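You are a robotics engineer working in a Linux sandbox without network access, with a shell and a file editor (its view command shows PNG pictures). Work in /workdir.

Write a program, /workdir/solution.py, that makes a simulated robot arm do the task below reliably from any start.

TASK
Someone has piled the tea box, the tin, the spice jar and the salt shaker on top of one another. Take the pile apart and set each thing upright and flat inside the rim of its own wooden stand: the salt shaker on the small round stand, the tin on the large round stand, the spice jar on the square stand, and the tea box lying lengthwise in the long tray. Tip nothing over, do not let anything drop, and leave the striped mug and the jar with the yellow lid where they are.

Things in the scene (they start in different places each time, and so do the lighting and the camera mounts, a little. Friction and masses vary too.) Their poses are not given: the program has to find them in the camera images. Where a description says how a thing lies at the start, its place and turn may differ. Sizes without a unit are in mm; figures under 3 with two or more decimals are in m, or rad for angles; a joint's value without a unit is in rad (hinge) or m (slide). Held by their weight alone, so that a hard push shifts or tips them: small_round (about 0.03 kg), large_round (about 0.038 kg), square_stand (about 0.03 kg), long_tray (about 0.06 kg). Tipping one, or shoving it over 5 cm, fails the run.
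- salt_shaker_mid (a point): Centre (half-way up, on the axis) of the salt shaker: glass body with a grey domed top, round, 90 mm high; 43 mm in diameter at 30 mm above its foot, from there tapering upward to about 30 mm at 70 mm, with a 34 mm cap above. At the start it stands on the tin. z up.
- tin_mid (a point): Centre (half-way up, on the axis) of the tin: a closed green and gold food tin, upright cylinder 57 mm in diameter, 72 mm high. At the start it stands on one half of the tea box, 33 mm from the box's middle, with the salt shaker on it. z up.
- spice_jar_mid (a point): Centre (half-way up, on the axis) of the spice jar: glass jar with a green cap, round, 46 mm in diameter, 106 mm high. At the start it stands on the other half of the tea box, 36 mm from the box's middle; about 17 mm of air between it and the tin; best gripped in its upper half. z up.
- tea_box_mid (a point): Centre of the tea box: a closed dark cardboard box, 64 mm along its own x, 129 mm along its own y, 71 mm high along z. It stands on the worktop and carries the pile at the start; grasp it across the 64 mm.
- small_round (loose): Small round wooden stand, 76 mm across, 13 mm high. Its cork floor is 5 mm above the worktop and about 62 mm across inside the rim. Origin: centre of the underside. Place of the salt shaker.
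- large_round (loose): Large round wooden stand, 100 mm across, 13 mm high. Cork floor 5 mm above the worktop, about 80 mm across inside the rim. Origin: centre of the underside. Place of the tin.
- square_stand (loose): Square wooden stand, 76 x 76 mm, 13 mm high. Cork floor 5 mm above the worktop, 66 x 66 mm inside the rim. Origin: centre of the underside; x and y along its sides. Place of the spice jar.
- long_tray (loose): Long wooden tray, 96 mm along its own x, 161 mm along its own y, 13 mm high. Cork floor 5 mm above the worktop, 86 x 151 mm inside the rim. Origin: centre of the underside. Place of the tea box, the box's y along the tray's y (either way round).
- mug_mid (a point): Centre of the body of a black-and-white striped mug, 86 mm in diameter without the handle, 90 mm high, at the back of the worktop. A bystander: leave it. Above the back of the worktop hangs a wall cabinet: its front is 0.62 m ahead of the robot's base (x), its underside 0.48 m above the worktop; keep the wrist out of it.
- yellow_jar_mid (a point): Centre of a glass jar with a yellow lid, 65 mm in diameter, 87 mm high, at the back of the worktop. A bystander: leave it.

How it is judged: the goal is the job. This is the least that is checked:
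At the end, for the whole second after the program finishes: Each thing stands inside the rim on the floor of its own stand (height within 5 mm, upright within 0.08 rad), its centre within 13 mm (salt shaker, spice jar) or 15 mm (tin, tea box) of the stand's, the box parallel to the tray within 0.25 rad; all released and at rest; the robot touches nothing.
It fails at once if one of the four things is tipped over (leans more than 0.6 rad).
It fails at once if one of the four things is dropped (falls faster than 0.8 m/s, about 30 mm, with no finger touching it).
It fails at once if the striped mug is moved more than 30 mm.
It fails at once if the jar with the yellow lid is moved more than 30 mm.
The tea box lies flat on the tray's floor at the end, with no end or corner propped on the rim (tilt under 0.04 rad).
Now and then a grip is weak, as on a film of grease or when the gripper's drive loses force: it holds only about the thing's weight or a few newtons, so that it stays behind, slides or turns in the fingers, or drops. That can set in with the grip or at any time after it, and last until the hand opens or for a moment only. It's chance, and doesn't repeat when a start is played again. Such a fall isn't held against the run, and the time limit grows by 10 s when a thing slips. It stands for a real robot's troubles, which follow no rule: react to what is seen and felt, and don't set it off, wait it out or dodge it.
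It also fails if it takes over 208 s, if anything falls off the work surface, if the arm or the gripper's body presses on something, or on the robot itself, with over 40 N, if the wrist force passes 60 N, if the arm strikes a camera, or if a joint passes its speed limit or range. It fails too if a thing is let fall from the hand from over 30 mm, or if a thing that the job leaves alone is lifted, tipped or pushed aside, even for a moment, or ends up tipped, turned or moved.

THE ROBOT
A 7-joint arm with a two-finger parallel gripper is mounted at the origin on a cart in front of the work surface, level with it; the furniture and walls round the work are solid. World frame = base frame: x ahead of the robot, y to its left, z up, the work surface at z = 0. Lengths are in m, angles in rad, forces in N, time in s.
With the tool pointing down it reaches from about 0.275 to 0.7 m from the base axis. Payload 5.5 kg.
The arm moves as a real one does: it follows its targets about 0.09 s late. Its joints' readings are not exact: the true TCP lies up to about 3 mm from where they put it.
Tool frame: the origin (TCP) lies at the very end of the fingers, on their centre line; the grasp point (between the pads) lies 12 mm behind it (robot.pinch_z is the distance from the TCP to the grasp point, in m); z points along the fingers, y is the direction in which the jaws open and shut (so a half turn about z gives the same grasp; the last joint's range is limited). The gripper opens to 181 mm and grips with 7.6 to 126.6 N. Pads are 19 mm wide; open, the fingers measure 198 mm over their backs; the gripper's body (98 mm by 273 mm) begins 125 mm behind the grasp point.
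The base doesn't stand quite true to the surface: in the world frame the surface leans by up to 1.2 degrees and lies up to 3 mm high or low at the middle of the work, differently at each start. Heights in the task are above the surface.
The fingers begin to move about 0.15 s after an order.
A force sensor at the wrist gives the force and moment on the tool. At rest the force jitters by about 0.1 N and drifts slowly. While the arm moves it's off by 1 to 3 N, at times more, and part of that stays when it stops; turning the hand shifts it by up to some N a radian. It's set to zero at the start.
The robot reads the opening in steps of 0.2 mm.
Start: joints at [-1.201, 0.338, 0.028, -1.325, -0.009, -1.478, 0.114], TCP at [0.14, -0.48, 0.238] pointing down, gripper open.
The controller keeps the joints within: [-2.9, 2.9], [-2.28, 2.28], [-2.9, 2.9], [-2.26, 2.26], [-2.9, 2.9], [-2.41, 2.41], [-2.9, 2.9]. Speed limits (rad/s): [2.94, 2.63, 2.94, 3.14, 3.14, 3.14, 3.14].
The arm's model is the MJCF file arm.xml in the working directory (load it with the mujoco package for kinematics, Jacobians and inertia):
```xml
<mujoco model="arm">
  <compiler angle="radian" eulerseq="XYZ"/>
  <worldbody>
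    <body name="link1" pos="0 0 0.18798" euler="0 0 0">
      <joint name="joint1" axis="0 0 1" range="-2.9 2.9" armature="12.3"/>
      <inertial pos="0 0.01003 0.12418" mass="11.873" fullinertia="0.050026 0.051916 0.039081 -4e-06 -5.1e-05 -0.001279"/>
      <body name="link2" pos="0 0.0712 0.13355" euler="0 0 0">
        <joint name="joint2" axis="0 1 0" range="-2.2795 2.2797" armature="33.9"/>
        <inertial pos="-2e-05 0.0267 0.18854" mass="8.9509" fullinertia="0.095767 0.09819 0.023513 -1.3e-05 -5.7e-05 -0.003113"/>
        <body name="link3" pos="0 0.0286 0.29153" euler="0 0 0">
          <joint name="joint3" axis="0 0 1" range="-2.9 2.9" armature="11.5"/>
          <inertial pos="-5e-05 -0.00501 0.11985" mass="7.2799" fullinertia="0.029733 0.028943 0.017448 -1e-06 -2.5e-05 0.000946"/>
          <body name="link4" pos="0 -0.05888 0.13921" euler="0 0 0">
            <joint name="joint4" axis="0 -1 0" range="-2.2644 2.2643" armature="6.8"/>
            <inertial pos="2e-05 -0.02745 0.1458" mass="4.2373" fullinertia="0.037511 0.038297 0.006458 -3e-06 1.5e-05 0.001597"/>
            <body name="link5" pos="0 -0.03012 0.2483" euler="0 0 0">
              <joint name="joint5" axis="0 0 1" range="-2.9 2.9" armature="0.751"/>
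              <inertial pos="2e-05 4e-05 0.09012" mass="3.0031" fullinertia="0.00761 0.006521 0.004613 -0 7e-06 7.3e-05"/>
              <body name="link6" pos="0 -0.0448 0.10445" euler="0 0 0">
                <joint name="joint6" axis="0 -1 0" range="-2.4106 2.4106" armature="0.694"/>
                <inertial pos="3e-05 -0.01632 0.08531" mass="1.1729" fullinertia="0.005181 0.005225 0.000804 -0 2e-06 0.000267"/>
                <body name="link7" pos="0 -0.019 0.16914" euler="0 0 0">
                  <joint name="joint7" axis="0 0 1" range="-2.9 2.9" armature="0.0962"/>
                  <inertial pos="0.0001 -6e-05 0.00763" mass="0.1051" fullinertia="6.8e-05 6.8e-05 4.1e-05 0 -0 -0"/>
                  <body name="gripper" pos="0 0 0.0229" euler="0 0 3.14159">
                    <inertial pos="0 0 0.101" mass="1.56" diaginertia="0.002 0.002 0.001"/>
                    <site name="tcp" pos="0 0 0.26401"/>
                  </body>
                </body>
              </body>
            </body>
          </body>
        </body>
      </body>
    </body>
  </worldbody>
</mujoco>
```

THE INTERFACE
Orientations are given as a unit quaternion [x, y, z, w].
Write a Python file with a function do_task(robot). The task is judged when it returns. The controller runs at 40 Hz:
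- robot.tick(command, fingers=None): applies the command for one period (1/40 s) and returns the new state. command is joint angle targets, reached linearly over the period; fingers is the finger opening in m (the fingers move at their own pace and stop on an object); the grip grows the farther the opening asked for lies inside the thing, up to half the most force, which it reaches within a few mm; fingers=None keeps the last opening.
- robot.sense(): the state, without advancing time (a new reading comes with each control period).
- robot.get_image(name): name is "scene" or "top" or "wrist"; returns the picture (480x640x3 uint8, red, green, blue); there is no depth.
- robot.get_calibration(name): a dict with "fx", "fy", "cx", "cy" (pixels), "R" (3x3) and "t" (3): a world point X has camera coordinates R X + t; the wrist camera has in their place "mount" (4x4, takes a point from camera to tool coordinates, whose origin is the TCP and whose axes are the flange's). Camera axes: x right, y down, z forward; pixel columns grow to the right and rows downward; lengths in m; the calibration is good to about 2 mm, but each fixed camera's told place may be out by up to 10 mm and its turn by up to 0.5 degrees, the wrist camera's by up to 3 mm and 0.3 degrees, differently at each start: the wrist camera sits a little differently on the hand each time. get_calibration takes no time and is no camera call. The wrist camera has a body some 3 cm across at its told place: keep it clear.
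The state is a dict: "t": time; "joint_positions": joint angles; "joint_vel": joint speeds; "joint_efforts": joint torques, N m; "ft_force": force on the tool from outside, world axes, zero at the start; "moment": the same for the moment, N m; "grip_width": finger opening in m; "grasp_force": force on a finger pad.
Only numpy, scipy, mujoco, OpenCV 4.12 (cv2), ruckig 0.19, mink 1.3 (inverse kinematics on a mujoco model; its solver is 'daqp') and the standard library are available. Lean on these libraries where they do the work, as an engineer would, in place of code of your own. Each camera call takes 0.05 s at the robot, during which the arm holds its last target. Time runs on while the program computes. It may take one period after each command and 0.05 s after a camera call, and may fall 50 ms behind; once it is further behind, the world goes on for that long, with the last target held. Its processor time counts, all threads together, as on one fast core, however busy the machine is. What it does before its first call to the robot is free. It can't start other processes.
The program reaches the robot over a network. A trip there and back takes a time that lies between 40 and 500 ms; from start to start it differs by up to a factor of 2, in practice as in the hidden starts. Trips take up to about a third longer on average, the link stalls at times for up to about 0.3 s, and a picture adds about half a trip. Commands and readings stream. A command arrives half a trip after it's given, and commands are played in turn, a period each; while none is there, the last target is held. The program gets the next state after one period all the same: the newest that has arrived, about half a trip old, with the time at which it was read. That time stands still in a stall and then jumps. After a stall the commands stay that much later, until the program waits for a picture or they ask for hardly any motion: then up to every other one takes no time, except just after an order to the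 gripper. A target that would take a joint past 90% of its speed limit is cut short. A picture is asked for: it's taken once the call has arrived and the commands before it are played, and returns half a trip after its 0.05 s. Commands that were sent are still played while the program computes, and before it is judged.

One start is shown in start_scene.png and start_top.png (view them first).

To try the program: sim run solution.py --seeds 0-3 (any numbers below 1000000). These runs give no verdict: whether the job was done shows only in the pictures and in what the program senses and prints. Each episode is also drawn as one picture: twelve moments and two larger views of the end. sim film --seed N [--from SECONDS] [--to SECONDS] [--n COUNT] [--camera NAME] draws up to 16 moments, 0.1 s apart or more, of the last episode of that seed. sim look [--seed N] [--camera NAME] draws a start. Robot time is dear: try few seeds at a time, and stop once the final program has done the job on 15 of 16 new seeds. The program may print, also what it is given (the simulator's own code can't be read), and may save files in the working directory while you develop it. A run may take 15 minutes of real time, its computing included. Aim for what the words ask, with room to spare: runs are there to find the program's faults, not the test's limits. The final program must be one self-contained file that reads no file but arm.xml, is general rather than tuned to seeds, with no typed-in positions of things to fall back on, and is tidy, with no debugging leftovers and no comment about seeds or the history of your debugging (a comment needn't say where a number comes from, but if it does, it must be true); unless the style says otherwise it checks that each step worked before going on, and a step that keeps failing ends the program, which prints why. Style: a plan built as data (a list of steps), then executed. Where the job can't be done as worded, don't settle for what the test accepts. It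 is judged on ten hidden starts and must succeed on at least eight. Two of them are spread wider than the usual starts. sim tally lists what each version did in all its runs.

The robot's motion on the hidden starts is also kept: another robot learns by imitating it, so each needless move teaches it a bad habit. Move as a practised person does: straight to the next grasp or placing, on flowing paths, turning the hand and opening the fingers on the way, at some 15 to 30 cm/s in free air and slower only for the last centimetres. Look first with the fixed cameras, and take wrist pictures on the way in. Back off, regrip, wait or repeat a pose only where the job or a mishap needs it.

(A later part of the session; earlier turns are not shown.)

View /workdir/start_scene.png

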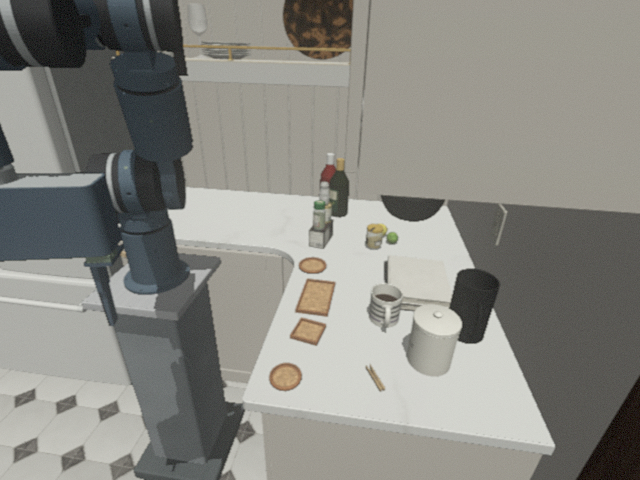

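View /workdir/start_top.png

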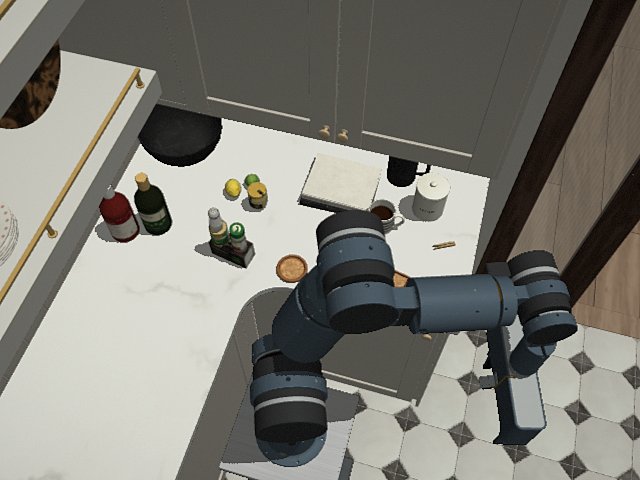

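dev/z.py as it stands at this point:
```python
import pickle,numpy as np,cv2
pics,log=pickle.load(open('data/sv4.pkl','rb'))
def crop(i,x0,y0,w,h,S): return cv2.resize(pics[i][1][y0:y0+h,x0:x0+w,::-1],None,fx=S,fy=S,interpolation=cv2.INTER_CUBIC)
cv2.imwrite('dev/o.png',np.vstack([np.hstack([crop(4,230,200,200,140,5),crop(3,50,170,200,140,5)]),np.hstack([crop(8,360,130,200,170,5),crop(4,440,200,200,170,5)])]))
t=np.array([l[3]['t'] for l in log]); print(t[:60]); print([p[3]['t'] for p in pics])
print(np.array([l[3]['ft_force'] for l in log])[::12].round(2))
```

```bash
cd /workdir; cat > solution.py <<'E'
"""Take the pile apart and set each thing on its own wooden stand.

The fixed cameras give the rough layout. Wrist pictures taken on the way in refine it, by
fitting the known outlines to edges. Each grip is chosen against a collision model of the arm
and the kitchen, and each thing is set down by touch. PLAN, at the end, lists the steps.
"""
import functools
import itertools
from collections import Counter, deque, namedtuple

import cv2
import mink
import mujoco
import numpy as np
from scipy import ndimage, signal, spatial
from scipy.spatial.transform import Rotation

cv2.setNumThreads(1)

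# ------------------------------------------------------------------------------ the things


class Shape(namedtuple("Shape", "width length height round")):
    """An upright cylinder or box."""

    def outline(self, yaw=0.0, spacing=0.004):
        """Points round the footprint, and the outward normal at each."""
        half = np.array([self.width, self.length]) / 2
        if self.round:
            angle = np.linspace(0, 2 * np.pi, 60, endpoint=False)
            normals = np.c_[np.cos(angle), np.sin(angle)]
            return normals * half, normals
        points, normals = [], []
        for normal in np.array([[1, 0], [0, 1], [-1, 0], [0, -1]]):
            along = half * [-normal[1], normal[0]]
            for u in np.linspace(-1, 1, int(2 * np.linalg.norm(along) / spacing) + 2)[1:-1]:
                points.append(half * normal + u * along)
                normals.append(normal)
        return np.array(points) @ turn(yaw)[:2, :2].T, np.array(normals) @ turn(yaw)[:2, :2].T

    def polygon(self, yaw=0.0):
        if self.round:
            return self.outline()[0][::2]
        corners = np.array([[1, 1], [-1, 1], [-1, -1], [1, -1]]) * [self.width, self.length] / 2
        return corners @ turn(yaw)[:2, :2].T

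    def yaws(self, step):
        """The turns, about `step` apart, at which the footprint looks different."""
        if self.round:
            return np.zeros(1)
        return np.arange(0, np.pi / 2 if self.width == self.length else np.pi, step)


def disc(diameter, height=0.0):
    return Shape(diameter, diameter, height, True)


SALT, JAR, TIN, BOX = THINGS = ("salt shaker", "spice jar", "tin", "tea box")
SMALL, SQUARE, LARGE, TRAY = STANDS = ("small stand", "square stand", "large stand", "long tray")
STAND_OF = dict(zip(THINGS, STANDS))
SHAPES = {
    SALT: disc(0.043, 0.090), JAR: disc(0.046, 0.106), TIN: disc(0.057, 0.072),
    BOX: Shape(0.064, 0.129, 0.071, False),
    SMALL: disc(0.076, 0.013), SQUARE: Shape(0.076, 0.076, 0.013, False),
    LARGE: disc(0.100, 0.013), TRAY: Shape(0.096, 0.161, 0.013, False),
}
CORK = 0.005                # a stand's floor above the worktop
# Each thing's place in the pile: along the box, and its foot above the worktop.
IN_PILE = {BOX: (0.0, 0.0), TIN: (-0.033, 0.071), JAR: (0.036, 0.071), SALT: (-0.033, 0.143)}
GRIP_HEIGHT = {SALT: 0.064, JAR: 0.072, TIN: 0.040, BOX: 0.040}    # grasp point above the foot
GRIP_WIDTH = {SALT: 0.036, JAR: 0.046, TIN: 0.057, BOX: 0.064}
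CAP_DIAMETER, LID_DIAMETER = 0.0445, 0.057      # the jar's green cap, the tin's gold lid
HOLE_RING = 0.0062          # radius of the ring of six holes in the shaker's dome
WORK_AREA = (np.array([0.28, -0.44]), np.array([0.68, 0.62]))


class Mishap(Exception):
    """A step did not work; the message says why."""


def turn(yaw):
    cos, sin = np.cos(yaw), np.sin(yaw)
    return np.array([[cos, -sin, 0], [sin, cos, 0], [0, 0, 1]])


def nearest_turn(yaw, reference, period):
    return reference + (yaw - reference + period / 2) % period - period / 2


def peak(array):
    return np.unravel_index(array.argmax(), array.shape)


# ------------------------------------------------------------------------------- pictures
# Colour cues take red, green and blue relative to the lit worktop and return 0 to 1.


def ramp(value, zero, one):
    return np.clip((value - zero) / (one - zero), 0, 1)


def redness(r, g, b):
    return (r - g) / np.maximum(r - b, 0.01)


def wood(r, g, b):
    hue = redness(r, g, b)
    return ramp((r - b) / (r + 0.08), 0.12, 0.24) * ramp(hue, 0.22, 0.34) * ramp(hue, 0.9, 0.75)


def green(r, g, b):
    return ramp((g - np.maximum(r, b)) / (g + 0.1), 0.05, 0.2) * ramp(g - r, 0.03, 0.1)


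def gold(r, g, b):
    return (ramp((g - b) / (g + 0.1), 0.08, 0.2) * ramp(redness(r, g, b), 0.45, 0.3)
            * ramp(g - r, 0.08, 0.03) * ramp(g, 0.2, 0.4))


def dark(r, g, b):
    return ramp(g, 0.5, 0.3)


def bright(r, g, b):
    return ramp(np.minimum(r, b), 0.72, 0.88)


def ground(r, g, b):
    return np.maximum(bright(r, g, b), wood(r, g, b))


def solid(r, g, b):
    return 1 - ground(r, g, b)


def stand_evidence(r, g, b):
    """For wood, against bare worktop, and slightly against whatever may hide either."""
    return 1.25 * wood(r, g, b) - 0.25 - 0.75 * bright(r, g, b)


# For each material, the mix of red, green and blue that falls at its edge.
EDGE_MIX = {wood: (0.45, 0, -1), dark: (-0.3, -0.4, -0.3), green: (-0.8, 1, -0.2),
            gold: (0.5, 0.5, -1)}


class Grid:
    """A horizontal lattice of world points on which templates are matched."""

    def __init__(self, low, high, step):
        self.step = step
        axes = [np.arange(a, b, step) for a, b in zip(low, high)]
        self.xy = np.stack(np.meshgrid(*axes, indexing="ij"), -1)

    def distance(self, xy):
        return np.linalg.norm(self.xy - xy[:2], axis=-1)

    def match(self, cue_map, shape, yaw=0.0, along=0.0):
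        """The mean of the map under the shape, which is set `along` its own y off each point."""
        return cv2.filter2D(cue_map, -1, stamp(shape, yaw, along, self.step),
                            borderType=cv2.BORDER_CONSTANT)


@functools.cache
def stamp(shape, yaw, along, step):
    cells = (shape.polygon(yaw) + along * turn(yaw)[:2, 1])[:, ::-1] / step
    half = np.ceil(np.abs(cells).max(0)).astype(int)
    fine = np.zeros((2 * half[::-1] + 1) * 4, np.float32)
    cv2.fillConvexPoly(fine, np.int32(((cells + half + 0.5) * 4 - 0.5) * 16), 1, shift=4)
    kernel = cv2.resize(fine, None, fx=0.25, fy=0.25, interpolation=cv2.INTER_AREA)
    return kernel / kernel.sum()


class View:
    """A picture, with the camera's pose (camera to world) and the worktop's colour in it."""

    def __init__(self, image, calibration, rotation, origin):
        self.image = image.astype(np.float32)
        self.focal = np.array([calibration["fx"], calibration["fy"]])
        self.centre = np.array([calibration["cx"], calibration["cy"]])
        self.rotation, self.origin = rotation, origin
        self.robot = np.zeros(image.shape[:2], np.uint8)        # set where the robot is in the way

    def balance(self):
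        """Scale the colours so that the lit worktop is 1, 1, 1."""
        pixels = self.pixels(Grid((0.44, -0.38), (0.7, 0.55), 0.01), 0.0)
        colours = self.sample(pixels)[self.shows(pixels)]
        level = colours.sum(1)
        low, high = np.percentile(level, [70, 92])
        self.image /= colours[(level >= low) & (level <= high)].mean(0)

    def project(self, points):
        local = (points - self.origin) @ self.rotation
        return local[..., :2] / np.maximum(local[..., 2:], 1e-3) * self.focal + self.centre

    def pixels(self, grid, z):
        return self.project(np.dstack([grid.xy, np.full(grid.xy.shape[:2], z)]))

    def sample(self, pixels):
        return cv2.remap(self.image, np.float32(pixels), None, cv2.INTER_LINEAR)

    def shows(self, pixels):
        return cv2.remap(self.robot, np.float32(pixels), None, cv2.INTER_NEAREST, borderValue=1) == 0

    def cue_map(self, cue, grid, z, unseen=0.0):
        pixels = self.pixels(grid, z)
        return np.float32(np.where(self.shows(pixels), cue(*cv2.split(self.sample(pixels))), unseen))

    def paint(self, mask, points, value, border=0):
        """Fill the outline of the convex body that the world points span."""
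        hull = cv2.convexHull(np.int32(self.project(points).round()))
        cv2.fillConvexPoly(mask, hull, value)
        if border:
            cv2.polylines(mask, [hull], True, value, 2 * border + 1)


def find_stands(views):
    """Rough x, y and yaw of the four stands, and the area (m2) by which this reading leads."""
    grid = Grid(*WORK_AREA, 0.005)
    maps = [view.cue_map(stand_evidence, grid, 0.008, -0.2) for view in views]
    fits, scores = {}, {}
    for name in STANDS:
        shape = SHAPES[name]
        fits[name] = np.array([[grid.match(m, shape, yaw) for yaw in shape.yaws(0.26)] for m in maps])
        best = np.maximum(fits[name].max(1), 0) * cv2.contourArea(np.float32(shape.polygon()))
        # The cameras disagree by some millimetres, so each may shift its own best fit.
        scores[name] = (ndimage.maximum_filter(best, (1, 7, 7)) + 0.1 * best).sum(0)

    def pose(name, site):
        near = grid.distance(grid.xy[peak(scores[name] * site)]) < 0.02
        _, yaw, cell = peak(fits[name][:, :, near])
        return np.r_[grid.xy[near][cell], SHAPES[name].yaws(0.26)[yaw]]

    poses = {TRAY: pose(TRAY, 1)}
    from_tray = np.abs((grid.xy - poses[TRAY][:2]) @ turn(poses[TRAY][2])[:2, :2])
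    free = (from_tray > np.array(SHAPES[TRAY][:2]) / 2 + 0.035).any(-1)
    sites = []
    for _ in range(3):
        distance = grid.distance(grid.xy[peak(fits[SMALL].max((0, 1)) * free)])
        sites.append(distance < 0.03)
        free &= distance > 0.085
    readings = sorted((sum(scores[name][site].max() for name, site in zip(order, sites)), order)
                      for order in itertools.permutations((SMALL, SQUARE, LARGE)))
    poses.update({name: pose(name, site) for name, site in zip(readings[-1][1], sites)})
    return poses, readings[-1][0] - readings[-2][0]


# What the pile looks like: cue, height, shape, place along the box, weight.
PILE_LAYERS = [
    (green, 0.172, disc(0.040), 0.036, 1.5), (gold, 0.143, disc(0.056), -0.033, 1.5),
    (solid, 0.200, disc(0.024), -0.033, 0.5), (solid, 0.125, disc(0.036), 0.036, 0.5),
    (solid, 0.110, disc(0.044), -0.033, 0.5), (dark, 0.071, SHAPES[BOX], 0.0, 0.5),
    (solid, 0.005, SHAPES[BOX], 0.0, 2.25), (ground, 0.0, Shape(0.114, 0.189, 0, False), 0.0, 2.0),
]


def find_pile(views, grid, free, slack=3):
    """Rough x, y and yaw of the box under the pile, the jar being towards its +y."""
    yaws = np.arange(0, 2 * np.pi, np.pi / 8)
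    total = 0
    for view in views:
        score = 0
        for cue, z, shape, along, weight in PILE_LAYERS:
            cue_map = weight * view.cue_map(cue, grid, z, 0.1 if cue in (green, gold) else 0.55)
            turns = yaws if along else yaws[:len(yaws) // 2]
            matches = [grid.match(cue_map, shape, yaw, along) for yaw in turns]
            score = score + np.array(matches * (len(yaws) // len(turns)))
        total = total + ndimage.maximum_filter(score, (1, slack, slack)) + 0.1 * score
    yaw, i, j = peak(total * free)
    return np.r_[grid.xy[i, j], yaws[yaw]]


Face = namedtuple("Face", "shape material sides")      # sides: they belong to the outline too
FACES = {JAR: Face(disc(CAP_DIAMETER), green, False), TIN: Face(disc(LID_DIAMETER), gold, False),
         BOX: Face(SHAPES[BOX], dark, True), **{n: Face(SHAPES[n], wood, True) for n in STANDS}}


def find_edges(view, points, tangents, material, reach):
    """Search across an outline for the material's edge, up to `reach` pixels either way.

    Returns the normals in the picture, the offsets along them, and which points found an edge.
    """
    pixels = view.project(points)
    along = view.project(points + 1e-4 * tangents) - pixels
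    normals = np.c_[-along[:, 1], along[:, 0]] / np.linalg.norm(along, axis=1)[:, None]
    steps = np.arange(-reach - 3, reach + 3.1, 0.5)
    colours = view.sample(pixels[:, None] + steps[:, None] * normals[:, None])
    fall = -ndimage.gaussian_filter1d(colours @ np.float32(EDGE_MIX[material]), 1.5, order=1)
    inside = ndimage.uniform_filter1d(material(*cv2.split(colours)), 3)
    score = fall[:, 6:-6] * inside[:, 1:-11] * (1 - inside[:, 11:-1])
    crest = (fall[:, 6:-6] >= fall[:, 5:-7]) & (fall[:, 6:-6] > fall[:, 7:-5])
    best, rows = (score * crest).argmax(1) + 6, np.arange(len(points))
    before, at, after = (fall[rows, best + k] for k in (-1, 0, 1))
    offsets = steps[best] + 0.25 * (after - before) / np.maximum(2 * at - before - after, 1e-6)
    return normals, offsets, (score * crest).max(1) > 0.006


def find_holes(view, top, reach):
    """Pixels of the ring of holes in the shaker's dome within `reach` (m) of `top`, or None."""
    scale = view.focal[0] / np.linalg.norm(top - view.origin)
    half = int((reach + 2 * HOLE_RING) * scale)
    corner = view.project(top).round() - half
    patch = cv2.getRectSubPix(view.image[..., 1].copy(), (2 * half + 1,) * 2, tuple(corner + half))
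    around = cv2.morphologyEx(patch, cv2.MORPH_CLOSE, np.ones((7, 7)))
    depth = cv2.GaussianBlur((around - patch) / (around + 0.1), None, 1.0)
    spots = np.argwhere((depth == ndimage.maximum_filter(depth, 5)) & (depth > 0.04)
                        & (around > 0.3))
    best, best_depth = None, 0
    for middle, distances in zip(spots, spatial.distance.cdist(spots, spots) / (HOLE_RING * scale)):
        ring = spots[(distances > 0.7) & (distances < 1.3)]
        if 5 <= len(ring) <= 7:
            angles = np.arctan2(*(ring - middle).T)
            weakest = np.sort(depth[tuple(ring.T)])[1]
            if abs(np.exp(6j * angles).mean()) > 0.6 and weakest > best_depth:
                best, best_depth = ring, weakest
    if best is None:
        return None
    padded = np.pad(depth, 2)
    cores = [np.maximum(padded[i:i + 5, j:j + 5] - 0.5 * depth[i, j], 0) for i, j in best]
    return (best + np.array([ndimage.center_of_mass(core) for core in cores]) - 2)[:, ::-1] + corner


# ------------------------------------------------------------------------ where things are


class World:
    """A Gaussian estimate of the worktop's plane, the wrist camera's mount and every body.

    A body's entries are x and y of its axis, z of its foot, and its yaw. "slide" is how far
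    the thing in the hand has moved up in the fingers; "shake" is the arm's error in one picture.
    """

    SPREAD = {"plane": [0.003, 0.012, 0.012], "mount": [0.002] * 3 + [0.003] * 3,
              "shake": [0.0007] * 3, "slide": [1e-6], **{name: [1.0] * 4 for name in SHAPES}}

    def __init__(self):
        ends = np.cumsum([len(spread) for spread in self.SPREAD.values()])
        self.index = {name: np.arange(end - len(spread), end)
                      for (name, spread), end in zip(self.SPREAD.items(), ends)}
        self.mean = np.zeros(ends[-1])
        self.cov = np.diag(np.concatenate(list(self.SPREAD.values())) ** 2)
        self.held = None

    def __getitem__(self, name):
        return self.mean[self.index[name]]

    def spread(self, name):
        return np.sqrt(self.cov.diagonal()[self.index[name]])

    def reset(self, name, values, spreads, entries=slice(None)):
        """Start some of a body's entries afresh, forgetting their ties to the rest."""
        index = self.index[name][entries]
        self.mean[index] = values
        self.cov[index], self.cov[:, index] = 0, 0
        self.cov[index, index] = np.square(spreads)

    def observe(self, terms, value, spread):
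        """Take in a linear measurement; `terms` maps names to their coefficients."""
        row = np.zeros_like(self.mean)
        for name, coefficients in terms.items():
            row[self.index[name]] = coefficients
        gain = self.cov @ row / (row @ self.cov @ row + spread ** 2)
        self.mean += gain * (value - row @ self.mean)
        self.cov -= np.outer(gain, row @ self.cov)

    def put(self, name, pose, above_worktop, spread):
        """Enter a body that has been found at x, y and yaw."""
        self.reset(name, [*pose[:2], 0, pose[2]], [spread, spread, 1.0, 0.2])
        self.observe({name: [0, 0, 1, 0], "plane": -self.plane_terms(pose)}, above_worktop, 0.0005)

    @staticmethod
    def plane_terms(xy):
        return np.r_[1, xy[:2] - np.mean(WORK_AREA, axis=0)]

    def worktop(self, xy):
        return self.plane_terms(xy) @ self["plane"]

    def foot(self, name):
        return self[name][:3] + [0, 0, self["slide"][0] if name == self.held else 0]

    def top(self, name):
        return self.foot(name) + [0, 0, SHAPES[name].height]

    def hull(self, name):
        ring = np.pad(SHAPES[name].polygon(self[name][3]), ((0, 0), (0, 1)))
        return np.r_[ring + self.foot(name), ring + self.top(name)]


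class WristView(View):
    """A wrist picture, in which bodies are found and to which the world is fitted."""

    FINGER_TIP = Shape(0.019, 0.0085, 0.015, False)

    def __init__(self, image, calibration, tool, opening, world):
        super().__init__(image, calibration, None, None)
        self.mount, self.tool, self.opening, self.world = calibration["mount"], tool, opening, world
        world.reset("shake", 0, World.SPREAD["shake"])
        self.aim()
        self.paint(self.robot, self.from_tool((-0.03, 0.036), (-0.14, 0.14), (-0.137, -0.2)), 1)
        self.without_fingers = self.robot.copy()
        for side in (-1, 1):
            tip = self.from_tool((-0.0095, 0.0095), side * (opening / 2 + np.r_[0, 0.009]), [0])
            root = self.from_tool((-0.0095, 0.016), side * (opening / 2 + np.r_[0, 0.02]), [-0.137])
            self.paint(self.robot, np.r_[tip, root], 1, border=7)
        self.balance()

    def from_tool(self, xs, ys, zs):
        return np.array(list(itertools.product(xs, ys, zs))) @ self.tool[:3, :3].T + self.tool[:3, 3]

    def aim(self):
        """Set the camera's pose from the hand's and the present estimate of the mount."""
        camera, error = self.tool @ self.mount, self.world["mount"]
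        self.origin = camera[:3, 3] + camera[:3, :3] @ error[:3] + self.world["shake"]
        self.rotation = camera[:3, :3] @ Rotation.from_rotvec(error[3:]).as_matrix()

    def search(self, name, reach):
        """Move a body to the best match of its top face within `reach` of where it is."""
        world, (shape, material, _) = self.world, FACES[name]
        pose = world[name]
        extent = reach + shape.length * 0.7
        grid = Grid(pose[:2] - extent, pose[:2] + extent, 0.0025)
        cue = stand_evidence if material is wood else material
        cue_map = self.cue_map(cue, grid, world.top(name)[2], 0.3)
        yaws = shape.yaws(0.13)
        if world.spread(name)[3] < 0.5 and not shape.round:
            period = np.pi / 2 if shape.width == shape.length else np.pi
            yaws = yaws[np.abs(nearest_turn(yaws - pose[3], 0, period)) < 0.35]
        scores = np.array([grid.match(cue_map, shape, yaw) for yaw in yaws])
        yaw, i, j = peak(np.where(grid.distance(pose) < reach, scores, -1))
        if scores[yaw, i, j] > 0.3:
            world.reset(name, [*grid.xy[i, j], yaws[yaw]], [0.008, 0.008, 0.15], [0, 1, 3])
        return scores[yaw, i, j]

    def outline_points(self, name):
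        """Points and tangents of the body's outline as the camera sees it."""
        world, (shape, _, sides) = self.world, FACES[name]
        ring, normals = shape.outline(world[name][3])
        points = np.c_[ring, ring @ world["plane"][1:]] + world.top(name)
        if sides:
            facing = (normals * (self.origin - points)[:, :2]).sum(1) > 0
            points[facing, 2] -= shape.height
        return points, np.c_[-normals[:, 1], normals[:, 0], np.zeros(len(ring))]

    def measure(self, name, reach, hidden, holes):
        """World points on a body, normals in the picture, and how far off along them it is seen."""
        if name == SALT:
            top = self.world.top(SALT)
            outward = np.c_[holes - holes.mean(0), np.zeros(len(holes))] @ self.rotation.T * [1, 1, 0]
            points = top + HOLE_RING * outward / np.linalg.norm(outward, axis=1)[:, None]
            normals = self.project(points) - self.project(top)
            normals /= np.linalg.norm(normals, axis=1)[:, None]
            return points, normals, ((holes - self.project(points)) * normals).sum(1)
        points, tangents = self.outline_points(name)
        normals, offsets, found = find_edges(self, points, tangents, FACES[name].material, reach)
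        pixels = self.project(points)[None]
        cover = cv2.remap(hidden, np.float32(pixels), None, cv2.INTER_NEAREST)[0]
        found &= self.shows(pixels)[0] & (cover <= self.world.top(name)[2] + 0.01)
        return points[found], normals[found], offsets[found]

    def measure_fingers(self, reach):
        """The same for the fingertips, whose known place shows the error of the camera's mount."""
        points, tangents = [], []
        for side in (-1, 1):
            inner = side * self.opening / 2
            points += [self.from_tool(np.linspace(-0.007, 0.007, 8), [inner], [0]),
                       self.from_tool([-0.0095], [inner], np.linspace(-0.02, -0.003, 8)),
                       self.from_tool([0.0095], side * np.linspace(0.002, 0.006, 4) + inner, [0])]
            tangents += [np.tile(-side * self.tool[:3, 0], (8, 1)),
                         np.tile(-side * self.tool[:3, 2], (8, 1)), np.tile(-self.tool[:3, 1], (4, 1))]
        points = np.concatenate(points)
        normals, offsets, found = find_edges(self, points, np.concatenate(tangents), dark, reach)
        return points[found], normals[found], offsets[found]

    def rows(self, name, points, normals):
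        """How the points' places along their normals change with the world's entries."""
        world = self.world
        shifted = self.project(points[:, None] + 1e-5 * np.eye(3)) - self.project(points)[:, None]
        slope = np.einsum("nij,nj->ni", shifted, normals) / 1e-5
        rows = np.zeros((len(points), len(world.mean)))
        rows[:, world.index["mount"]] = -np.c_[
            slope @ self.rotation, np.cross(points - self.origin, slope) @ self.rotation]
        if name in SHAPES:
            rows[:, world.index["shake"]] = -slope
            rows[:, world.index[name]] = np.c_[slope, np.cross(points - world[name][:3], slope)[:, 2]]
        if name == world.held:
            rows[:, world.index["slide"]] = slope[:, 2:]
        return rows

    def fit(self, names, fingers=False):
        """Fit the world to the bodies' outlines. Returns the share of each outline that agrees."""
        world = self.world
        prior, information = world.mean.copy(), np.linalg.inv(world.cov)
        hidden = np.full(self.robot.shape, -1, np.float32)      # height of what covers each pixel
        for name in sorted(THINGS, key=lambda name: world.top(name)[2]):
            self.paint(hidden, world.hull(name), world.top(name)[2], border=3)
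        holes = find_holes(self, world.top(SALT), 0.025) if SALT in names else None
        names = [name for name in names if name != SALT or holes is not None]
        agreement = Counter()
        for reach, tolerance in ((10, 6.0), (6, 2.5), (3, 1.2), (2, 0.8)):
            hessian, gradient = information.copy(), information @ (prior - world.mean)
            for name in names + ["fingers"] * fingers:
                points, normals, offsets = (self.measure_fingers(reach + 1) if name == "fingers"
                                            else self.measure(name, reach, hidden, holes))
                if len(points) < 5:
                    agreement[name] = 0
                    continue
                rows = self.rows(name, points, normals)
                if name == SALT:
                    weights, bias = np.full(len(points), 0.3 ** -2), 0.15
                    agreement[name] = np.mean(np.abs(offsets) < 1.5)
                else:
                    weights, bias = 0.8 ** -2 / (1 + (offsets / tolerance) ** 2) ** 2, 0.3
                    whole = len(FACES[name].shape.outline()[0]) if name in FACES else len(points)
                    agreement[name] = np.sum(np.abs(offsets) < 1.5) / whole
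                # All of one outline may be seen a little too wide or too narrow.
                weight = np.diag(weights) - np.outer(weights, weights) / (weights.sum() + bias ** -2)
                hessian += rows.T @ weight @ rows
                gradient += rows.T @ weight @ offsets
            world.mean += np.linalg.solve(hessian, gradient)
            self.aim()
        world.cov = np.linalg.inv(hessian)
        return agreement


# ------------------------------------------------------------------------------- the arm
# A hand pose is x, y, z of the grasp point, yaw, and tilt about the line of the jaws.
# With yaw 0 the jaws open along y; a positive tilt then leans the wrist towards the base.

RATE = 40
TRAVEL_SPEED, RISE_SPEED, CLOSING_SPEED, TOUCH_SPEED, TURN_SPEED = 0.28, 0.18, 0.09, 0.008, 1.2
SMOOTHING = signal.windows.hann(21)[1:-1] / signal.windows.hann(21).sum()
FINGER_GAP = 0.012          # between each open finger and the thing
WANTED_CLEARANCE = 0.012

# Fixed furnishings as boxes (low corner, high corner, extra room to keep from them).
FURNISHINGS = [
    ((0.62, -0.6, 0.48), (1.1, 0.9, 1.5), 0.015),       # wall cabinet
    ((0.592, -0.02, 0.54), (0.62, 0.12, 0.59), 0.01),   # its knobs
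    ((-0.6, 0.505, 0.575), (0.62, 0.9, 0.66), 0.02),    # shelf on the left wall
    ((-0.6, 0.53, 0.66), (0.62, 0.9, 1.2), 0.02),       # its rail and what is above it
    ((0.49, 0.575, 0.0), (0.58, 0.8, 0.22), 0.005),     # the bottles' corner
    ((0.51, 0.6, 0.22), (0.55, 0.8, 0.29), 0.01),
    ((0.42, 0.65, 0.0), (0.52, 0.8, 0.29), 0.005),
    ((0.635, -0.45, 0.0), (1.1, 0.55, 0.095), 0.0),     # back of the worktop
    ((0.73, -0.45, 0.0), (1.1, 0.55, 0.2), 0.005),
]


def hand_rotation(yaw, tilt):
    cos, sin = np.cos(tilt), np.sin(tilt)
    return turn(yaw) @ [[cos, 0, sin], [0, -1, 0], [sin, 0, -cos]]


class Kinematics:
    """Inverse kinematics, and the clearance of the arm from the kitchen and the things."""

    def __init__(self):
        spec, kind = mujoco.MjSpec.from_file("arm.xml"), mujoco.mjtGeom
        tcp = spec.site("tcp").pos[2]

        def part(body, **geom):
            spec.body(body).add_geom(contype=1, conaffinity=0, **geom)

        def block(low, high):
            return dict(type=kind.mjGEOM_BOX, pos=np.add(low, high) / 2, size=np.subtract(high, low) / 2)

        part("link4", type=kind.mjGEOM_CAPSULE, size=[0.057, 0, 0], fromto=[0, -0.03, 0.1, 0, -0.03, 0.27])
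        part("link4", type=kind.mjGEOM_CYLINDER, size=[0.075, 0, 0], fromto=[0, -0.06, 0, 0, 0.16, 0])
        part("link6", type=kind.mjGEOM_CYLINDER, size=[0.052, 0, 0], fromto=[0, -0.048, 0, 0, 0.12, 0])
        part("link6", type=kind.mjGEOM_CAPSULE, size=[0.04, 0, 0], fromto=[0, -0.019, 0.05, 0, -0.019, 0.17])
        part("gripper", **block((-0.068, -0.137, tcp - 0.26), (0.04, 0.137, tcp - 0.137)))
        part("gripper", type=kind.mjGEOM_SPHERE, size=[0.022, 0, 0], pos=[0.081, 0.008, tcp - 0.244])
        for name in ("left", "right"):
            part("gripper", name=name, **block((-0.011, -0.005, tcp - 0.137), (0.011, 0.005, tcp)))
        fixed = dict(contype=0, conaffinity=1, margin=0.04)
        for low, high, _ in FURNISHINGS:
            spec.worldbody.add_geom(**block(low, high), **fixed)
        for name in THINGS:
            width, length, height, is_round = SHAPES[name]
            size = [width / 2, height / 2, 0] if is_round else [width / 2, length / 2, height / 2]
            spec.worldbody.add_body(name=name, mocap=True).add_geom(
                type=kind.mjGEOM_CYLINDER if is_round else kind.mjGEOM_BOX, size=size,
                pos=[0, 0, height / 2], **fixed)
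        spec.option.disableflags |= mujoco.mjtDisableBit.mjDSBL_MIDPHASE
        self.model = spec.compile()
        self.model.geom_sameframe[:] = 0
        self.data = mujoco.MjData(self.model)
        self.room = np.zeros(self.model.ngeom)
        self.room[:len(FURNISHINGS)] = [room for _, _, room in FURNISHINGS]
        self.configuration = mink.Configuration(self.model)
        self.reach = mink.FrameTask("tcp", "site", position_cost=1.0, orientation_cost=0.5, lm_damping=0.05)
        self.elbow = mink.PostureTask(self.model, cost=[0, 0, 0.05, 0, 0, 0, 0])
        self.elbow.set_target(np.zeros(7))
        self.pinch = 0.0

    def tool(self, joints):
        self.data.qpos[:] = joints
        mujoco.mj_kinematics(self.model, self.data)
        site, frame = self.data.site("tcp"), np.eye(4)
        frame[:3, :3], frame[:3, 3] = site.xmat.reshape(3, 3), site.xpos
        return frame

    def pose(self, joints):
        frame = self.tool(joints)
        return np.r_[frame[:3, 3] - self.pinch * frame[:3, 2],
                     np.arctan2(frame[0, 1], -frame[1, 1]), np.arcsin(frame[2, 0])]

    def solve(self, pose, joints, tolerance):
        """Joint angles for a hand pose, starting from `joints`; None if it is out of reach."""
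        rotation = hand_rotation(*pose[3:])
        self.reach.set_target(mink.SE3.from_rotation_and_translation(
            mink.SO3.from_matrix(rotation), pose[:3] + self.pinch * rotation[:, 2]))
        self.configuration.update(joints)
        for _ in range(10):
            step = mink.solve_ik(self.configuration, [self.reach, self.elbow], 1.0, "daqp", 1e-5, limits=[])
            size = np.abs(step).max()
            self.configuration.integrate_inplace(step * min(1, 0.8 / max(size, 1e-9)), 1.0)
            if size ** 2 < tolerance:
                return self.configuration.q
        return None

    def furnish(self, world, opening, without=None):
        """Put the things where they are, all but one, and set the fingers' opening."""
        for i, name in enumerate(THINGS):
            self.data.mocap_pos[i] = world[name][:3] - [0, 0, name == without]
            self.data.mocap_quat[i] = [np.cos(world[name][3] / 2), 0, 0, np.sin(world[name][3] / 2)]
        for name, side in (("left", 1), ("right", -1)):
            self.model.geom(name).pos[1] = side * (opening / 2 + 0.005)

    def clearance(self, poses, joints):
        """The least room along the poses, up to what is wanted, and the joints at the last."""
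        least = WANTED_CLEARANCE
        for pose in poses:
            solved = self.solve(pose, joints, 0.003)
            if solved is None:
                return -1.0, joints
            joints = solved
            self.tool(joints)
            mujoco.mj_collision(self.model, self.data)
            contacts = self.data.contact
            gaps = contacts.dist - self.room[contacts.geom].sum(1)
            # Nearing a joint's limit or a straight elbow counts like nearing an obstacle.
            slack = min((self.model.jnt_range[:, 1] - np.abs(joints)).min() - 0.06, -joints[3] - 0.4)
            least = min(least, 0.3 * slack, *gaps)
        return least, joints


def leg_times(path, speeds):
    steps = np.diff(path, axis=0)
    times = np.max([np.linalg.norm(steps[:, :3], axis=1) / speeds, np.abs(steps[:, 2]) / RISE_SPEED,
                    np.linalg.norm(steps[:, 3:], axis=1) / TURN_SPEED], axis=0)
    return np.r_[0, np.cumsum(times + 1e-6)]


class Route:
    """Straight legs between hand poses, each with its speed; corners are rounded when played."""

    def __init__(self, start):
        self.poses, self.speeds = [np.array(start, float)], []

    def to(self, pose, speed=TRAVEL_SPEED):
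        self.poses.append(np.array(pose, float))
        self.speeds.append(speed)
        return self

    def over(self, goal, obstacles, rise, inside=np.inf):
        """Go straight up by `rise`, then to `goal` by the lowest arch over the obstacles.

        An obstacle is x, y, radius and the height at which the grasp point clears it. Between
        its ends the way keeps to x below `inside`, away from the wall cabinet.
        """
        start, u = self.poses[-1], np.linspace(0, 1, 60)
        way = start + u[:, None] * (goal - start)
        from_ends = np.minimum(u, 1 - u) * abs(goal[1] - start[1])
        limit = np.where(u < 0.5, start[0], goal[0]) - 2.5 * from_ends
        way[:, 0] = np.minimum(way[:, 0], np.maximum(inside, limit))
        heights = np.full(len(u), min(start[2] + rise, goal[2]) - 1e-3)
        heights[[0, -1]] = start[2] + rise, goal[2]
        for x, y, radius, height in obstacles:
            distance = np.linalg.norm(way[:, :2] - [x, y], axis=1)
            near = distance < min(radius, max(distance[0] - 0.002, 0.6 * radius))
            heights[near] = np.maximum(heights[near], height)
        corners = np.r_[np.c_[u, heights], [[0, -1], [1, -1]]]
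        arch = np.sort(spatial.ConvexHull(corners).vertices)[:-2]
        way[:, 2] = np.interp(u, u[arch], heights[arch])
        for pose in way:
            self.to(pose)
        return self.to(goal)

    def samples(self):
        """The poses period by period, at constant speed along each leg."""
        path = np.array(self.poses)
        times = leg_times(path, np.array(self.speeds))
        clock = np.arange(0, times[-1] + 1 / RATE, 1 / RATE)
        return np.column_stack([np.interp(clock, times, column) for column in path.T])

    def checkpoints(self):
        poses = smooth(self.samples())
        return np.r_[poses[8:-8:7], poses[-1:]]


def smooth(samples):
    """Round the corners and ease from and to rest; this adds one smoothing window of periods."""
    padded = np.pad(samples, ((len(SMOOTHING) - 1,) * 2, (0, 0)), "edge")
    return signal.convolve2d(padded, SMOOTHING[:, None], "valid")


def raised(pose, height):
    return pose + [0, 0, height, 0, 0]


class Arm:
    """Streams hand poses to the robot."""

    def __init__(self, robot, kinematics):
        self.robot, self.kinematics = robot, kinematics
        self.state = robot.sense()
        self.joints = np.array(self.state["joint_positions"])
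        self.pose = kinematics.pose(self.joints)
        self.opening = self.state["grip_width"]

    def tick(self, pose=None, fingers=None):
        if pose is not None:
            joints = self.kinematics.solve(pose, self.joints, 2e-4)
            if joints is None:
                raise Mishap("the way leaves the arm's reach")
            self.joints, self.pose = joints, pose
        self.opening = self.opening if fingers is None else fingers
        self.state = self.robot.tick(self.joints, fingers)

    def follow(self, route, stop=None, fingers=None):
        """Play a route, braking early if `stop()`. `fingers(pose)` gives the opening on the way."""
        samples = route.samples()
        for i, pose in enumerate(smooth(samples)):
            opening = fingers(pose) if fingers else self.opening
            self.tick(pose, None if opening == self.opening else opening)
            if stop and stop():
                for braking in smooth(samples[:i + 1])[i + 1:]:
                    self.tick(braking)
                return False
        return True

    def wait(self, condition, timeout):
        for _ in range(int(timeout * RATE)):
            if condition():
                return True
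            self.tick()
        return False

    def measured(self):
        return self.kinematics.pose(self.state["joint_positions"])


# -------------------------------------------------------------------------------- the job

Grip = namedtuple("Grip", "tilt pick_yaw place_yaw")
LIFT = 0.03                 # straight up before a thing is carried sideways
HOVER = 0.05                # a thing's foot above its stand when the wrist camera looks
HEADROOM = 0.04             # under a carried thing, enough even if it has slid in the fingers
SQUEEZE = 0.012             # how far inside a thing the fingers are sent


class Job:
    """The steps of the plan. Each raises Mishap if it finds that it has not worked."""

    def __init__(self, robot, kinematics):
        kinematics.pinch = robot.pinch_z
        self.robot, self.kinematics = robot, kinematics
        self.arm, self.world = Arm(robot, kinematics), World()
        self.fixed_views, self.stands_certain, self.grip = [], False, None

    # ---- looking

    def fixed_view(self, camera):
        image, calibration = self.robot.get_image(camera), self.robot.get_calibration(camera)
        view = View(image, calibration, calibration["R"].T, -calibration["R"].T @ calibration["t"])
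        if camera == "top":
            self.kinematics.tool(self.arm.joints)
            links, ball = self.kinematics.data.xpos[1:9], 0.075 * np.r_[np.eye(3), -np.eye(3)]
            for a, b in zip(links, links[1:]):
                view.paint(view.robot, np.r_[a + ball, b + ball], 1)
            elbow = self.kinematics.data.body("link4")
            housing = elbow.xpos + 0.12 * elbow.xmat.reshape(3, 3)[:, 1]
            view.paint(view.robot, np.r_[elbow.xpos + ball, housing + ball], 1)
        view.balance()
        return view

    def wrist_view(self):
        image = self.robot.get_image("wrist")
        state = self.arm.state = self.robot.sense()
        return WristView(image, self.robot.get_calibration("wrist"),
                         self.kinematics.tool(state["joint_positions"]), state["grip_width"], self.world)

    def locate_stands(self, views):
        poses, lead = find_stands(views)
        self.stands_certain = lead > 8e-4
        for name, pose in poses.items():
            self.world.put(name, pose, 0.0, 0.015)

    def put_pile(self, pose, spread):
        for name, (along, height) in IN_PILE.items():
            xy = pose[:2] + along * turn(pose[2])[:2, 1]
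            self.world.put(name, np.r_[xy, pose[2]], height, spread)

    def stands_in_sight(self, view):
        """The stands whose whole rim is in the picture; rough ones are searched for first."""
        names = []
        for name in STANDS:
            if view.shows(view.project(self.world.hull(name))[None]).all():
                if self.world.spread(name)[0] < 0.005 or view.search(name, 0.035) > 0.6:
                    names.append(name)
        return names

    # ---- choosing grips and routes

    def grasp_pose(self, thing, grip):
        return np.r_[self.world[thing][:3] + [0, 0, GRIP_HEIGHT[thing]], grip.pick_yaw, grip.tilt]

    def release_pose(self, thing, grip):
        floor = self.world[STAND_OF[thing]][:3] + [0, 0, CORK]
        return np.r_[floor + [0, 0, GRIP_HEIGHT[thing]], grip.place_yaw, grip.tilt]

    def above_top(self, thing):
        """How far the hand must rise from its grip for the fingertips to clear the thing."""
        return SHAPES[thing].height - GRIP_HEIGHT[thing] + self.kinematics.pinch + 0.02

    def obstacles(self, radius, below, without=None):
        """The things as obstacles to what reaches `radius` round and `below` the grasp point."""
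        found = []
        for name in set(THINGS) - {without}:
            shape, pose = SHAPES[name], self.world[name]
            for along in (0,) if shape.round else (-0.04, 0, 0.04):
                size = shape.width / 2 if shape.round else 0.04
                found.append((*(pose[:2] + along * turn(pose[3])[:2, 1]), size + radius,
                              self.world.top(name)[2] + below))
        return found

    def best_route(self, start, goal, obstacles, rise, joints):
        """The most direct route with room enough, or else the roomiest: room, route, end joints."""
        best = None
        for inside in (np.inf, 0.51, 0.47):
            if best is None or inside < max(start[0], goal[0]):
                route = Route(start).over(goal, obstacles, rise, inside)
                room, end = self.kinematics.clearance(route.checkpoints(), joints)
                if best is None or room > best[0] + 0.001:
                    best = room, route, end
                if room >= WANTED_CLEARANCE:
                    break
        return best

    def reach_route(self, thing, goal):
        """From where the empty hand is to a pose above a thing."""
        opening = max(self.arm.opening, GRIP_WIDTH[thing] + 2 * FINGER_GAP)
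        self.kinematics.furnish(self.world, opening, without=thing)
        obstacles = self.obstacles(opening / 2 + 0.03, self.kinematics.pinch + 0.025)
        return self.best_route(self.arm.pose, goal, obstacles, 0.0, self.arm.joints)

    def carry_route(self, thing, grip, start, joints):
        """From a grasp to the pose above the thing's stand from which the wrist camera looks."""
        self.kinematics.furnish(self.world, GRIP_WIDTH[thing], without=thing)
        radius = SHAPES[thing].length / 2 + 0.025
        obstacles = self.obstacles(radius, GRIP_HEIGHT[thing] + HEADROOM, without=thing)
        rise = max(LIFT, self.world.worktop(start) + CORK + HOVER + GRIP_HEIGHT[thing] - start[2])
        return self.best_route(start, raised(self.release_pose(thing, grip), HOVER), obstacles, rise, joints)

    def choose_grip(self, thing):
        """The grip that needs the least turning of the hand and has room all the way."""
        if SHAPES[thing].round:
            tilts, pick_yaws = (0.1, 0.25, 0.4), np.arange(-1.6, 1.7, 0.4)
            place_yaws = pick_yaws
        else:
            tilts = (0.0, 0.15, 0.3, 0.45, 0.6)
            pick_yaws, place_yaws = ([nearest_turn(self.world[name][3], side, np.pi)
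                                      for side in (-np.pi / 2, np.pi / 2)] for name in (thing, TRAY))

        def effort(grip):
            return (abs(grip.pick_yaw - self.arm.pose[3]) * (0.2 if thing == SALT else 1)
                    + 1.1 * abs(grip.place_yaw - grip.pick_yaw) + 0.3 * abs(grip.place_yaw)
                    + 2 * abs(grip.tilt - 0.22))

        @functools.cache
        def room_at(pose):
            self.kinematics.furnish(self.world, GRIP_WIDTH[thing] + 2 * FINGER_GAP, without=thing)
            pose = np.array(pose)
            return self.kinematics.clearance([raised(pose, self.above_top(thing)), pose], self.arm.joints)

        best_room, best = -0.015, None
        for grip in sorted(itertools.starmap(Grip, itertools.product(tilts, pick_yaws, place_yaws)), key=effort):
            grasp = self.grasp_pose(thing, grip)
            room, joints = room_at(tuple(grasp))
            for check in (lambda: room_at(tuple(self.release_pose(thing, grip))),
                          lambda: self.carry_route(thing, grip, grasp, joints)):
                if room > best_room + 0.002:
                    room = min(room, check()[0])
            if room > best_room + 0.002:
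                best_room, best = room, grip
                if room >= WANTED_CLEARANCE - 0.002:
                    break
        if best is None:
            raise Mishap(f"there is no room to move the {thing}")
        self.room = best_room
        return best

    # ---- steps

    def survey(self, _):
        self.fixed_views = [self.fixed_view("scene"), self.fixed_view("top")]
        self.locate_stands(self.fixed_views)
        grid = Grid(*WORK_AREA, 0.008)
        free = (grid.xy[..., 0] > 0.33) & (grid.xy[..., 0] < 0.62) & (grid.xy[..., 1] < 0.55)
        for name in STANDS:
            free &= grid.distance(self.world[name]) > 0.07
        self.put_pile(find_pile(self.fixed_views, grid, free), 0.02)

    def inspect(self, thing):
        """Bring the hand in over the pile and measure it with the wrist camera."""
        world, grip = self.world, self.choose_grip(thing)
        pose = raised(self.grasp_pose(thing, grip), self.above_top(thing) + 0.025)
        pose[:2] = (pose[:2] + world[BOX][:2]) / 2 - 0.15 * grip.tilt * turn(pose[3])[:2, 0]
        self.arm.follow(self.reach_route(thing, pose)[1], fingers=lambda _: 0.14)
        view = self.wrist_view()
        if not self.stands_certain:
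            self.locate_stands(self.fixed_views + [view])
        if view.search(JAR, 0.11) < 0.4:
            raise Mishap("the pile is not where the fixed cameras showed it")
        yaws = np.arange(0, 2 * np.pi, 0.05)
        grid = Grid(world[JAR][:2] - 0.11, world[JAR][:2] + 0.11, 0.0025)
        lid = grid.match(view.cue_map(gold, grid, world.top(TIN)[2]), FACES[TIN].shape)
        lid -= 0.5 * grid.match(view.cue_map(gold, grid, world.top(TIN)[2]), disc(0.04))
        axis = world[JAR][:2] - grid.xy[peak(lid * (np.abs(grid.distance(world[JAR]) - 0.069) < 0.007))]
        yaw = np.arctan2(-axis[0], axis[1])
        self.put_pile(np.r_[world[JAR][:2] - IN_PILE[JAR][0] * turn(yaw)[:2, 1], yaw], 0.005)
        agreement = view.fit(list(THINGS) + self.stands_in_sight(view), fingers=True)
        for name in THINGS:
            if agreement[name] < 0.2:
                raise Mishap(f"the {name} cannot be made out in the pile")

    def pick(self, thing):
        world, arm = self.world, self.arm
        self.grip = self.choose_grip(thing)
        grasp, opening = self.grasp_pose(thing, self.grip), GRIP_WIDTH[thing] + 2 * FINGER_GAP
        route = self.reach_route(thing, raised(grasp, self.above_top(thing)))[1]
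        route.to(raised(grasp, 0.02), RISE_SPEED).to(grasp, CLOSING_SPEED)
        start, now = arm.pose, arm.opening
        arm.follow(route, fingers=lambda pose: opening if opening > now or now > 0.1 or np.linalg.norm((pose - start)[:3]) > 0.06 else now)
        arm.tick(fingers=GRIP_WIDTH[thing] - SQUEEZE)
        view = self.wrist_view()        # taken before the fingers start to move
        view.fit([name for name in THINGS if np.linalg.norm((world[name] - world[thing])[:2]) < 0.08])
        arm.wait(lambda: arm.state["grasp_force"] > 25, 1.5)
        if abs(arm.state["grip_width"] - GRIP_WIDTH[thing]) > 0.007:
            raise Mishap(f"the fingers did not close on the {thing}")
        world.held = thing

    def carry(self, thing):
        world, arm = self.world, self.arm
        start = arm.measured()
        offset = turn(-start[3]) @ (world[thing][:3] - start[:3]) * [1, 0, 1]
        twist = world[thing][3] - start[3] if SHAPES[thing].round else nearest_turn(0, world[thing][3] - start[3], np.pi)
        route = self.carry_route(thing, self.grip, arm.pose, arm.joints)[1]
        if not arm.follow(route, stop=lambda: arm.state["grip_width"] < arm.opening + 0.002):
            raise Mishap(f"the {thing} slipped out of the fingers")
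        view = self.wrist_view()
        now = arm.measured()
        foot = now[:3] + turn(now[3]) @ offset
        world.mean[world.index[thing][2]] = foot[2]
        world.reset(thing, [*foot[:2], now[3] + twist], [0.003, 0.003, 0.03], [0, 1, 3])
        world.reset("slide", 0, 0.01)
        stand = STAND_OF[thing]
        if world.spread(stand)[0] > 0.005:
            view.search(stand, 0.035)
        agreement = view.fit([thing, stand])
        self.debug = (agreement, world["slide"], turn(-now[3]) @ (world.foot(thing) - foot))
        if abs(world["slide"][0]) < 0.005:
            world.observe({"slide": [1]}, 0, 0.0007)

    def place(self, thing):
        world, arm, stand = self.world, self.arm, STAND_OF[thing]
        now = arm.measured()
        spin = 0 if SHAPES[thing].round else nearest_turn(world[stand][3] - world[thing][3], 0, np.pi)
        offset = turn(spin) @ (world.foot(thing) - now[:3])
        goal = arm.pose + np.r_[world[stand][:3] + [0, 0, CORK] - offset - now[:3], spin, 0]
        route = Route(arm.pose).to(raised(goal, 0.025), RISE_SPEED).to(raised(goal, 0.006), CLOSING_SPEED)
        arm.follow(route)
        arm.wait(lambda: False, 0.5)
        zero = arm.state["ft_force"][2]
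        while arm.state["ft_force"][2] - zero < 4 and arm.pose[2] > goal[2] - 0.006:
            arm.tick(raised(arm.pose, -0.005 / RATE))
        self.debug = (arm.measured()[2] - (goal[2] + now[2] - route.poses[0][2]), arm.state["ft_force"][2] - zero)
        arm.wait(lambda: False, 0.5)
        end = arm.measured()
        world.reset(thing, [*(end[:2] + offset[:2]), world[thing][3] + spin], [0.002, 0.002, 0.02], [0, 1, 3])
        world.mean[world.index[thing][2]] = world[stand][2] + CORK
        world.held = None
        world.reset("slide", 0, 1e-6)
        arm.tick(fingers=GRIP_WIDTH[thing] + 2 * FINGER_GAP)
        arm.wait(lambda: False, 0.35)
        view = self.wrist_view()
        view.fit([thing, stand])

    def withdraw(self, thing):
        self.arm.follow(Route(self.arm.pose).to(raised(self.arm.pose, self.above_top(thing))))


Step = namedtuple("Step", "action thing")
PLAN = [Step("survey", None), Step("inspect", SALT),
        *(Step(action, thing) for thing in THINGS for action in ("pick", "carry", "place")),
        Step("withdraw", BOX)]


def do_task(robot):
    job = Job(robot, Kinematics())
    for step in PLAN:
        try:
            getattr(job, step.action)(step.thing)
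        except Mishap as mishap:
            print("Stopping:", mishap)
            return
E
cat > dev/t2.py <<'E'
import sys,pickle,time; sys.path.insert(0,'.')
from solution import *
import solution as S
np.set_printoptions(precision=4,suppress=True,linewidth=200)
def overlay(v,names):
    o=np.clip(v.image[...,::-1]*190,0,255).astype('u1'); o[v.robot>0]=o[v.robot>0]*.7+[60,0,60]; o=cv2.resize(o,None,fx=2,fy=2,interpolation=cv2.INTER_CUBIC)
    for n in names:
        P=v.outline_points(n)[0] if n!=SALT else v.world.top(SALT)+HOLE_RING*np.c_[disc(2).outline()[0],np.zeros(60)][::5]
        for u in v.project(P): cv2.circle(o,tuple(np.int32(((u+.5)*2-.5).round())),1,(0,0,255),-1)
    for u in v.project(v.measure_fingers(3)[0]): cv2.circle(o,tuple(np.int32(((u+.5)*2-.5).round())),1,(0,255,0),-1)
    return o
if __name__=='__main__':
    pics,log=pickle.load(open('data/sv4.pkl','rb')); K=Kinematics(); outs=[]
    for order in ([4],[7],[8],[3],[4,7,8,3]):
      W=World()
      for n,p in ((LARGE,[0.496,0.176,0]),(SMALL,[.464,-.332,0]),(SQUARE,[.532,-.212,.4]),(TRAY,[.38,.48,3])): W.put(n,np.array(p),0,.015)
      for i in order:
        c,im,cal,st,q=pics[i]; t0=time.process_time()
        v=WristView(im,cal,K.tool(st['joint_positions']),st['grip_width'],W)
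        if i==order[0]:
            for n,(a,h) in IN_PILE.items(): W.put(n,np.r_[np.array([.528,.032])+a*turn(.39)[:2,1],.39],h,.02)
            print(v.search(JAR,.11)); p=W[JAR][:2]-.036*turn(.39)[:2,1]
            for n,(a,h) in IN_PILE.items(): W.put(n,np.r_[p+a*turn(.39)[:2,1],.39],h,.005)
            ss=[n for n in (LARGE,SQUARE) if v.search(n,.035)>.6]
        ag=v.fit(list(THINGS)+ss,True); print(i,'%.3f'%(time.process_time()-t0),{k:round(float(x),2) for k,x in ag.items()})
        outs.append(overlay(v,list(THINGS)+ss)[:800])
      for n in ['plane','mount',*THINGS,*ss]: print('  ',n,W[n],W.spread(n))
    cv2.imwrite('dev/o.png',np.vstack([np.hstack(outs[4:6]),np.hstack(outs[6:8])]))
E
OMP_NUM_THREADS=1 python dev/t2.py
```

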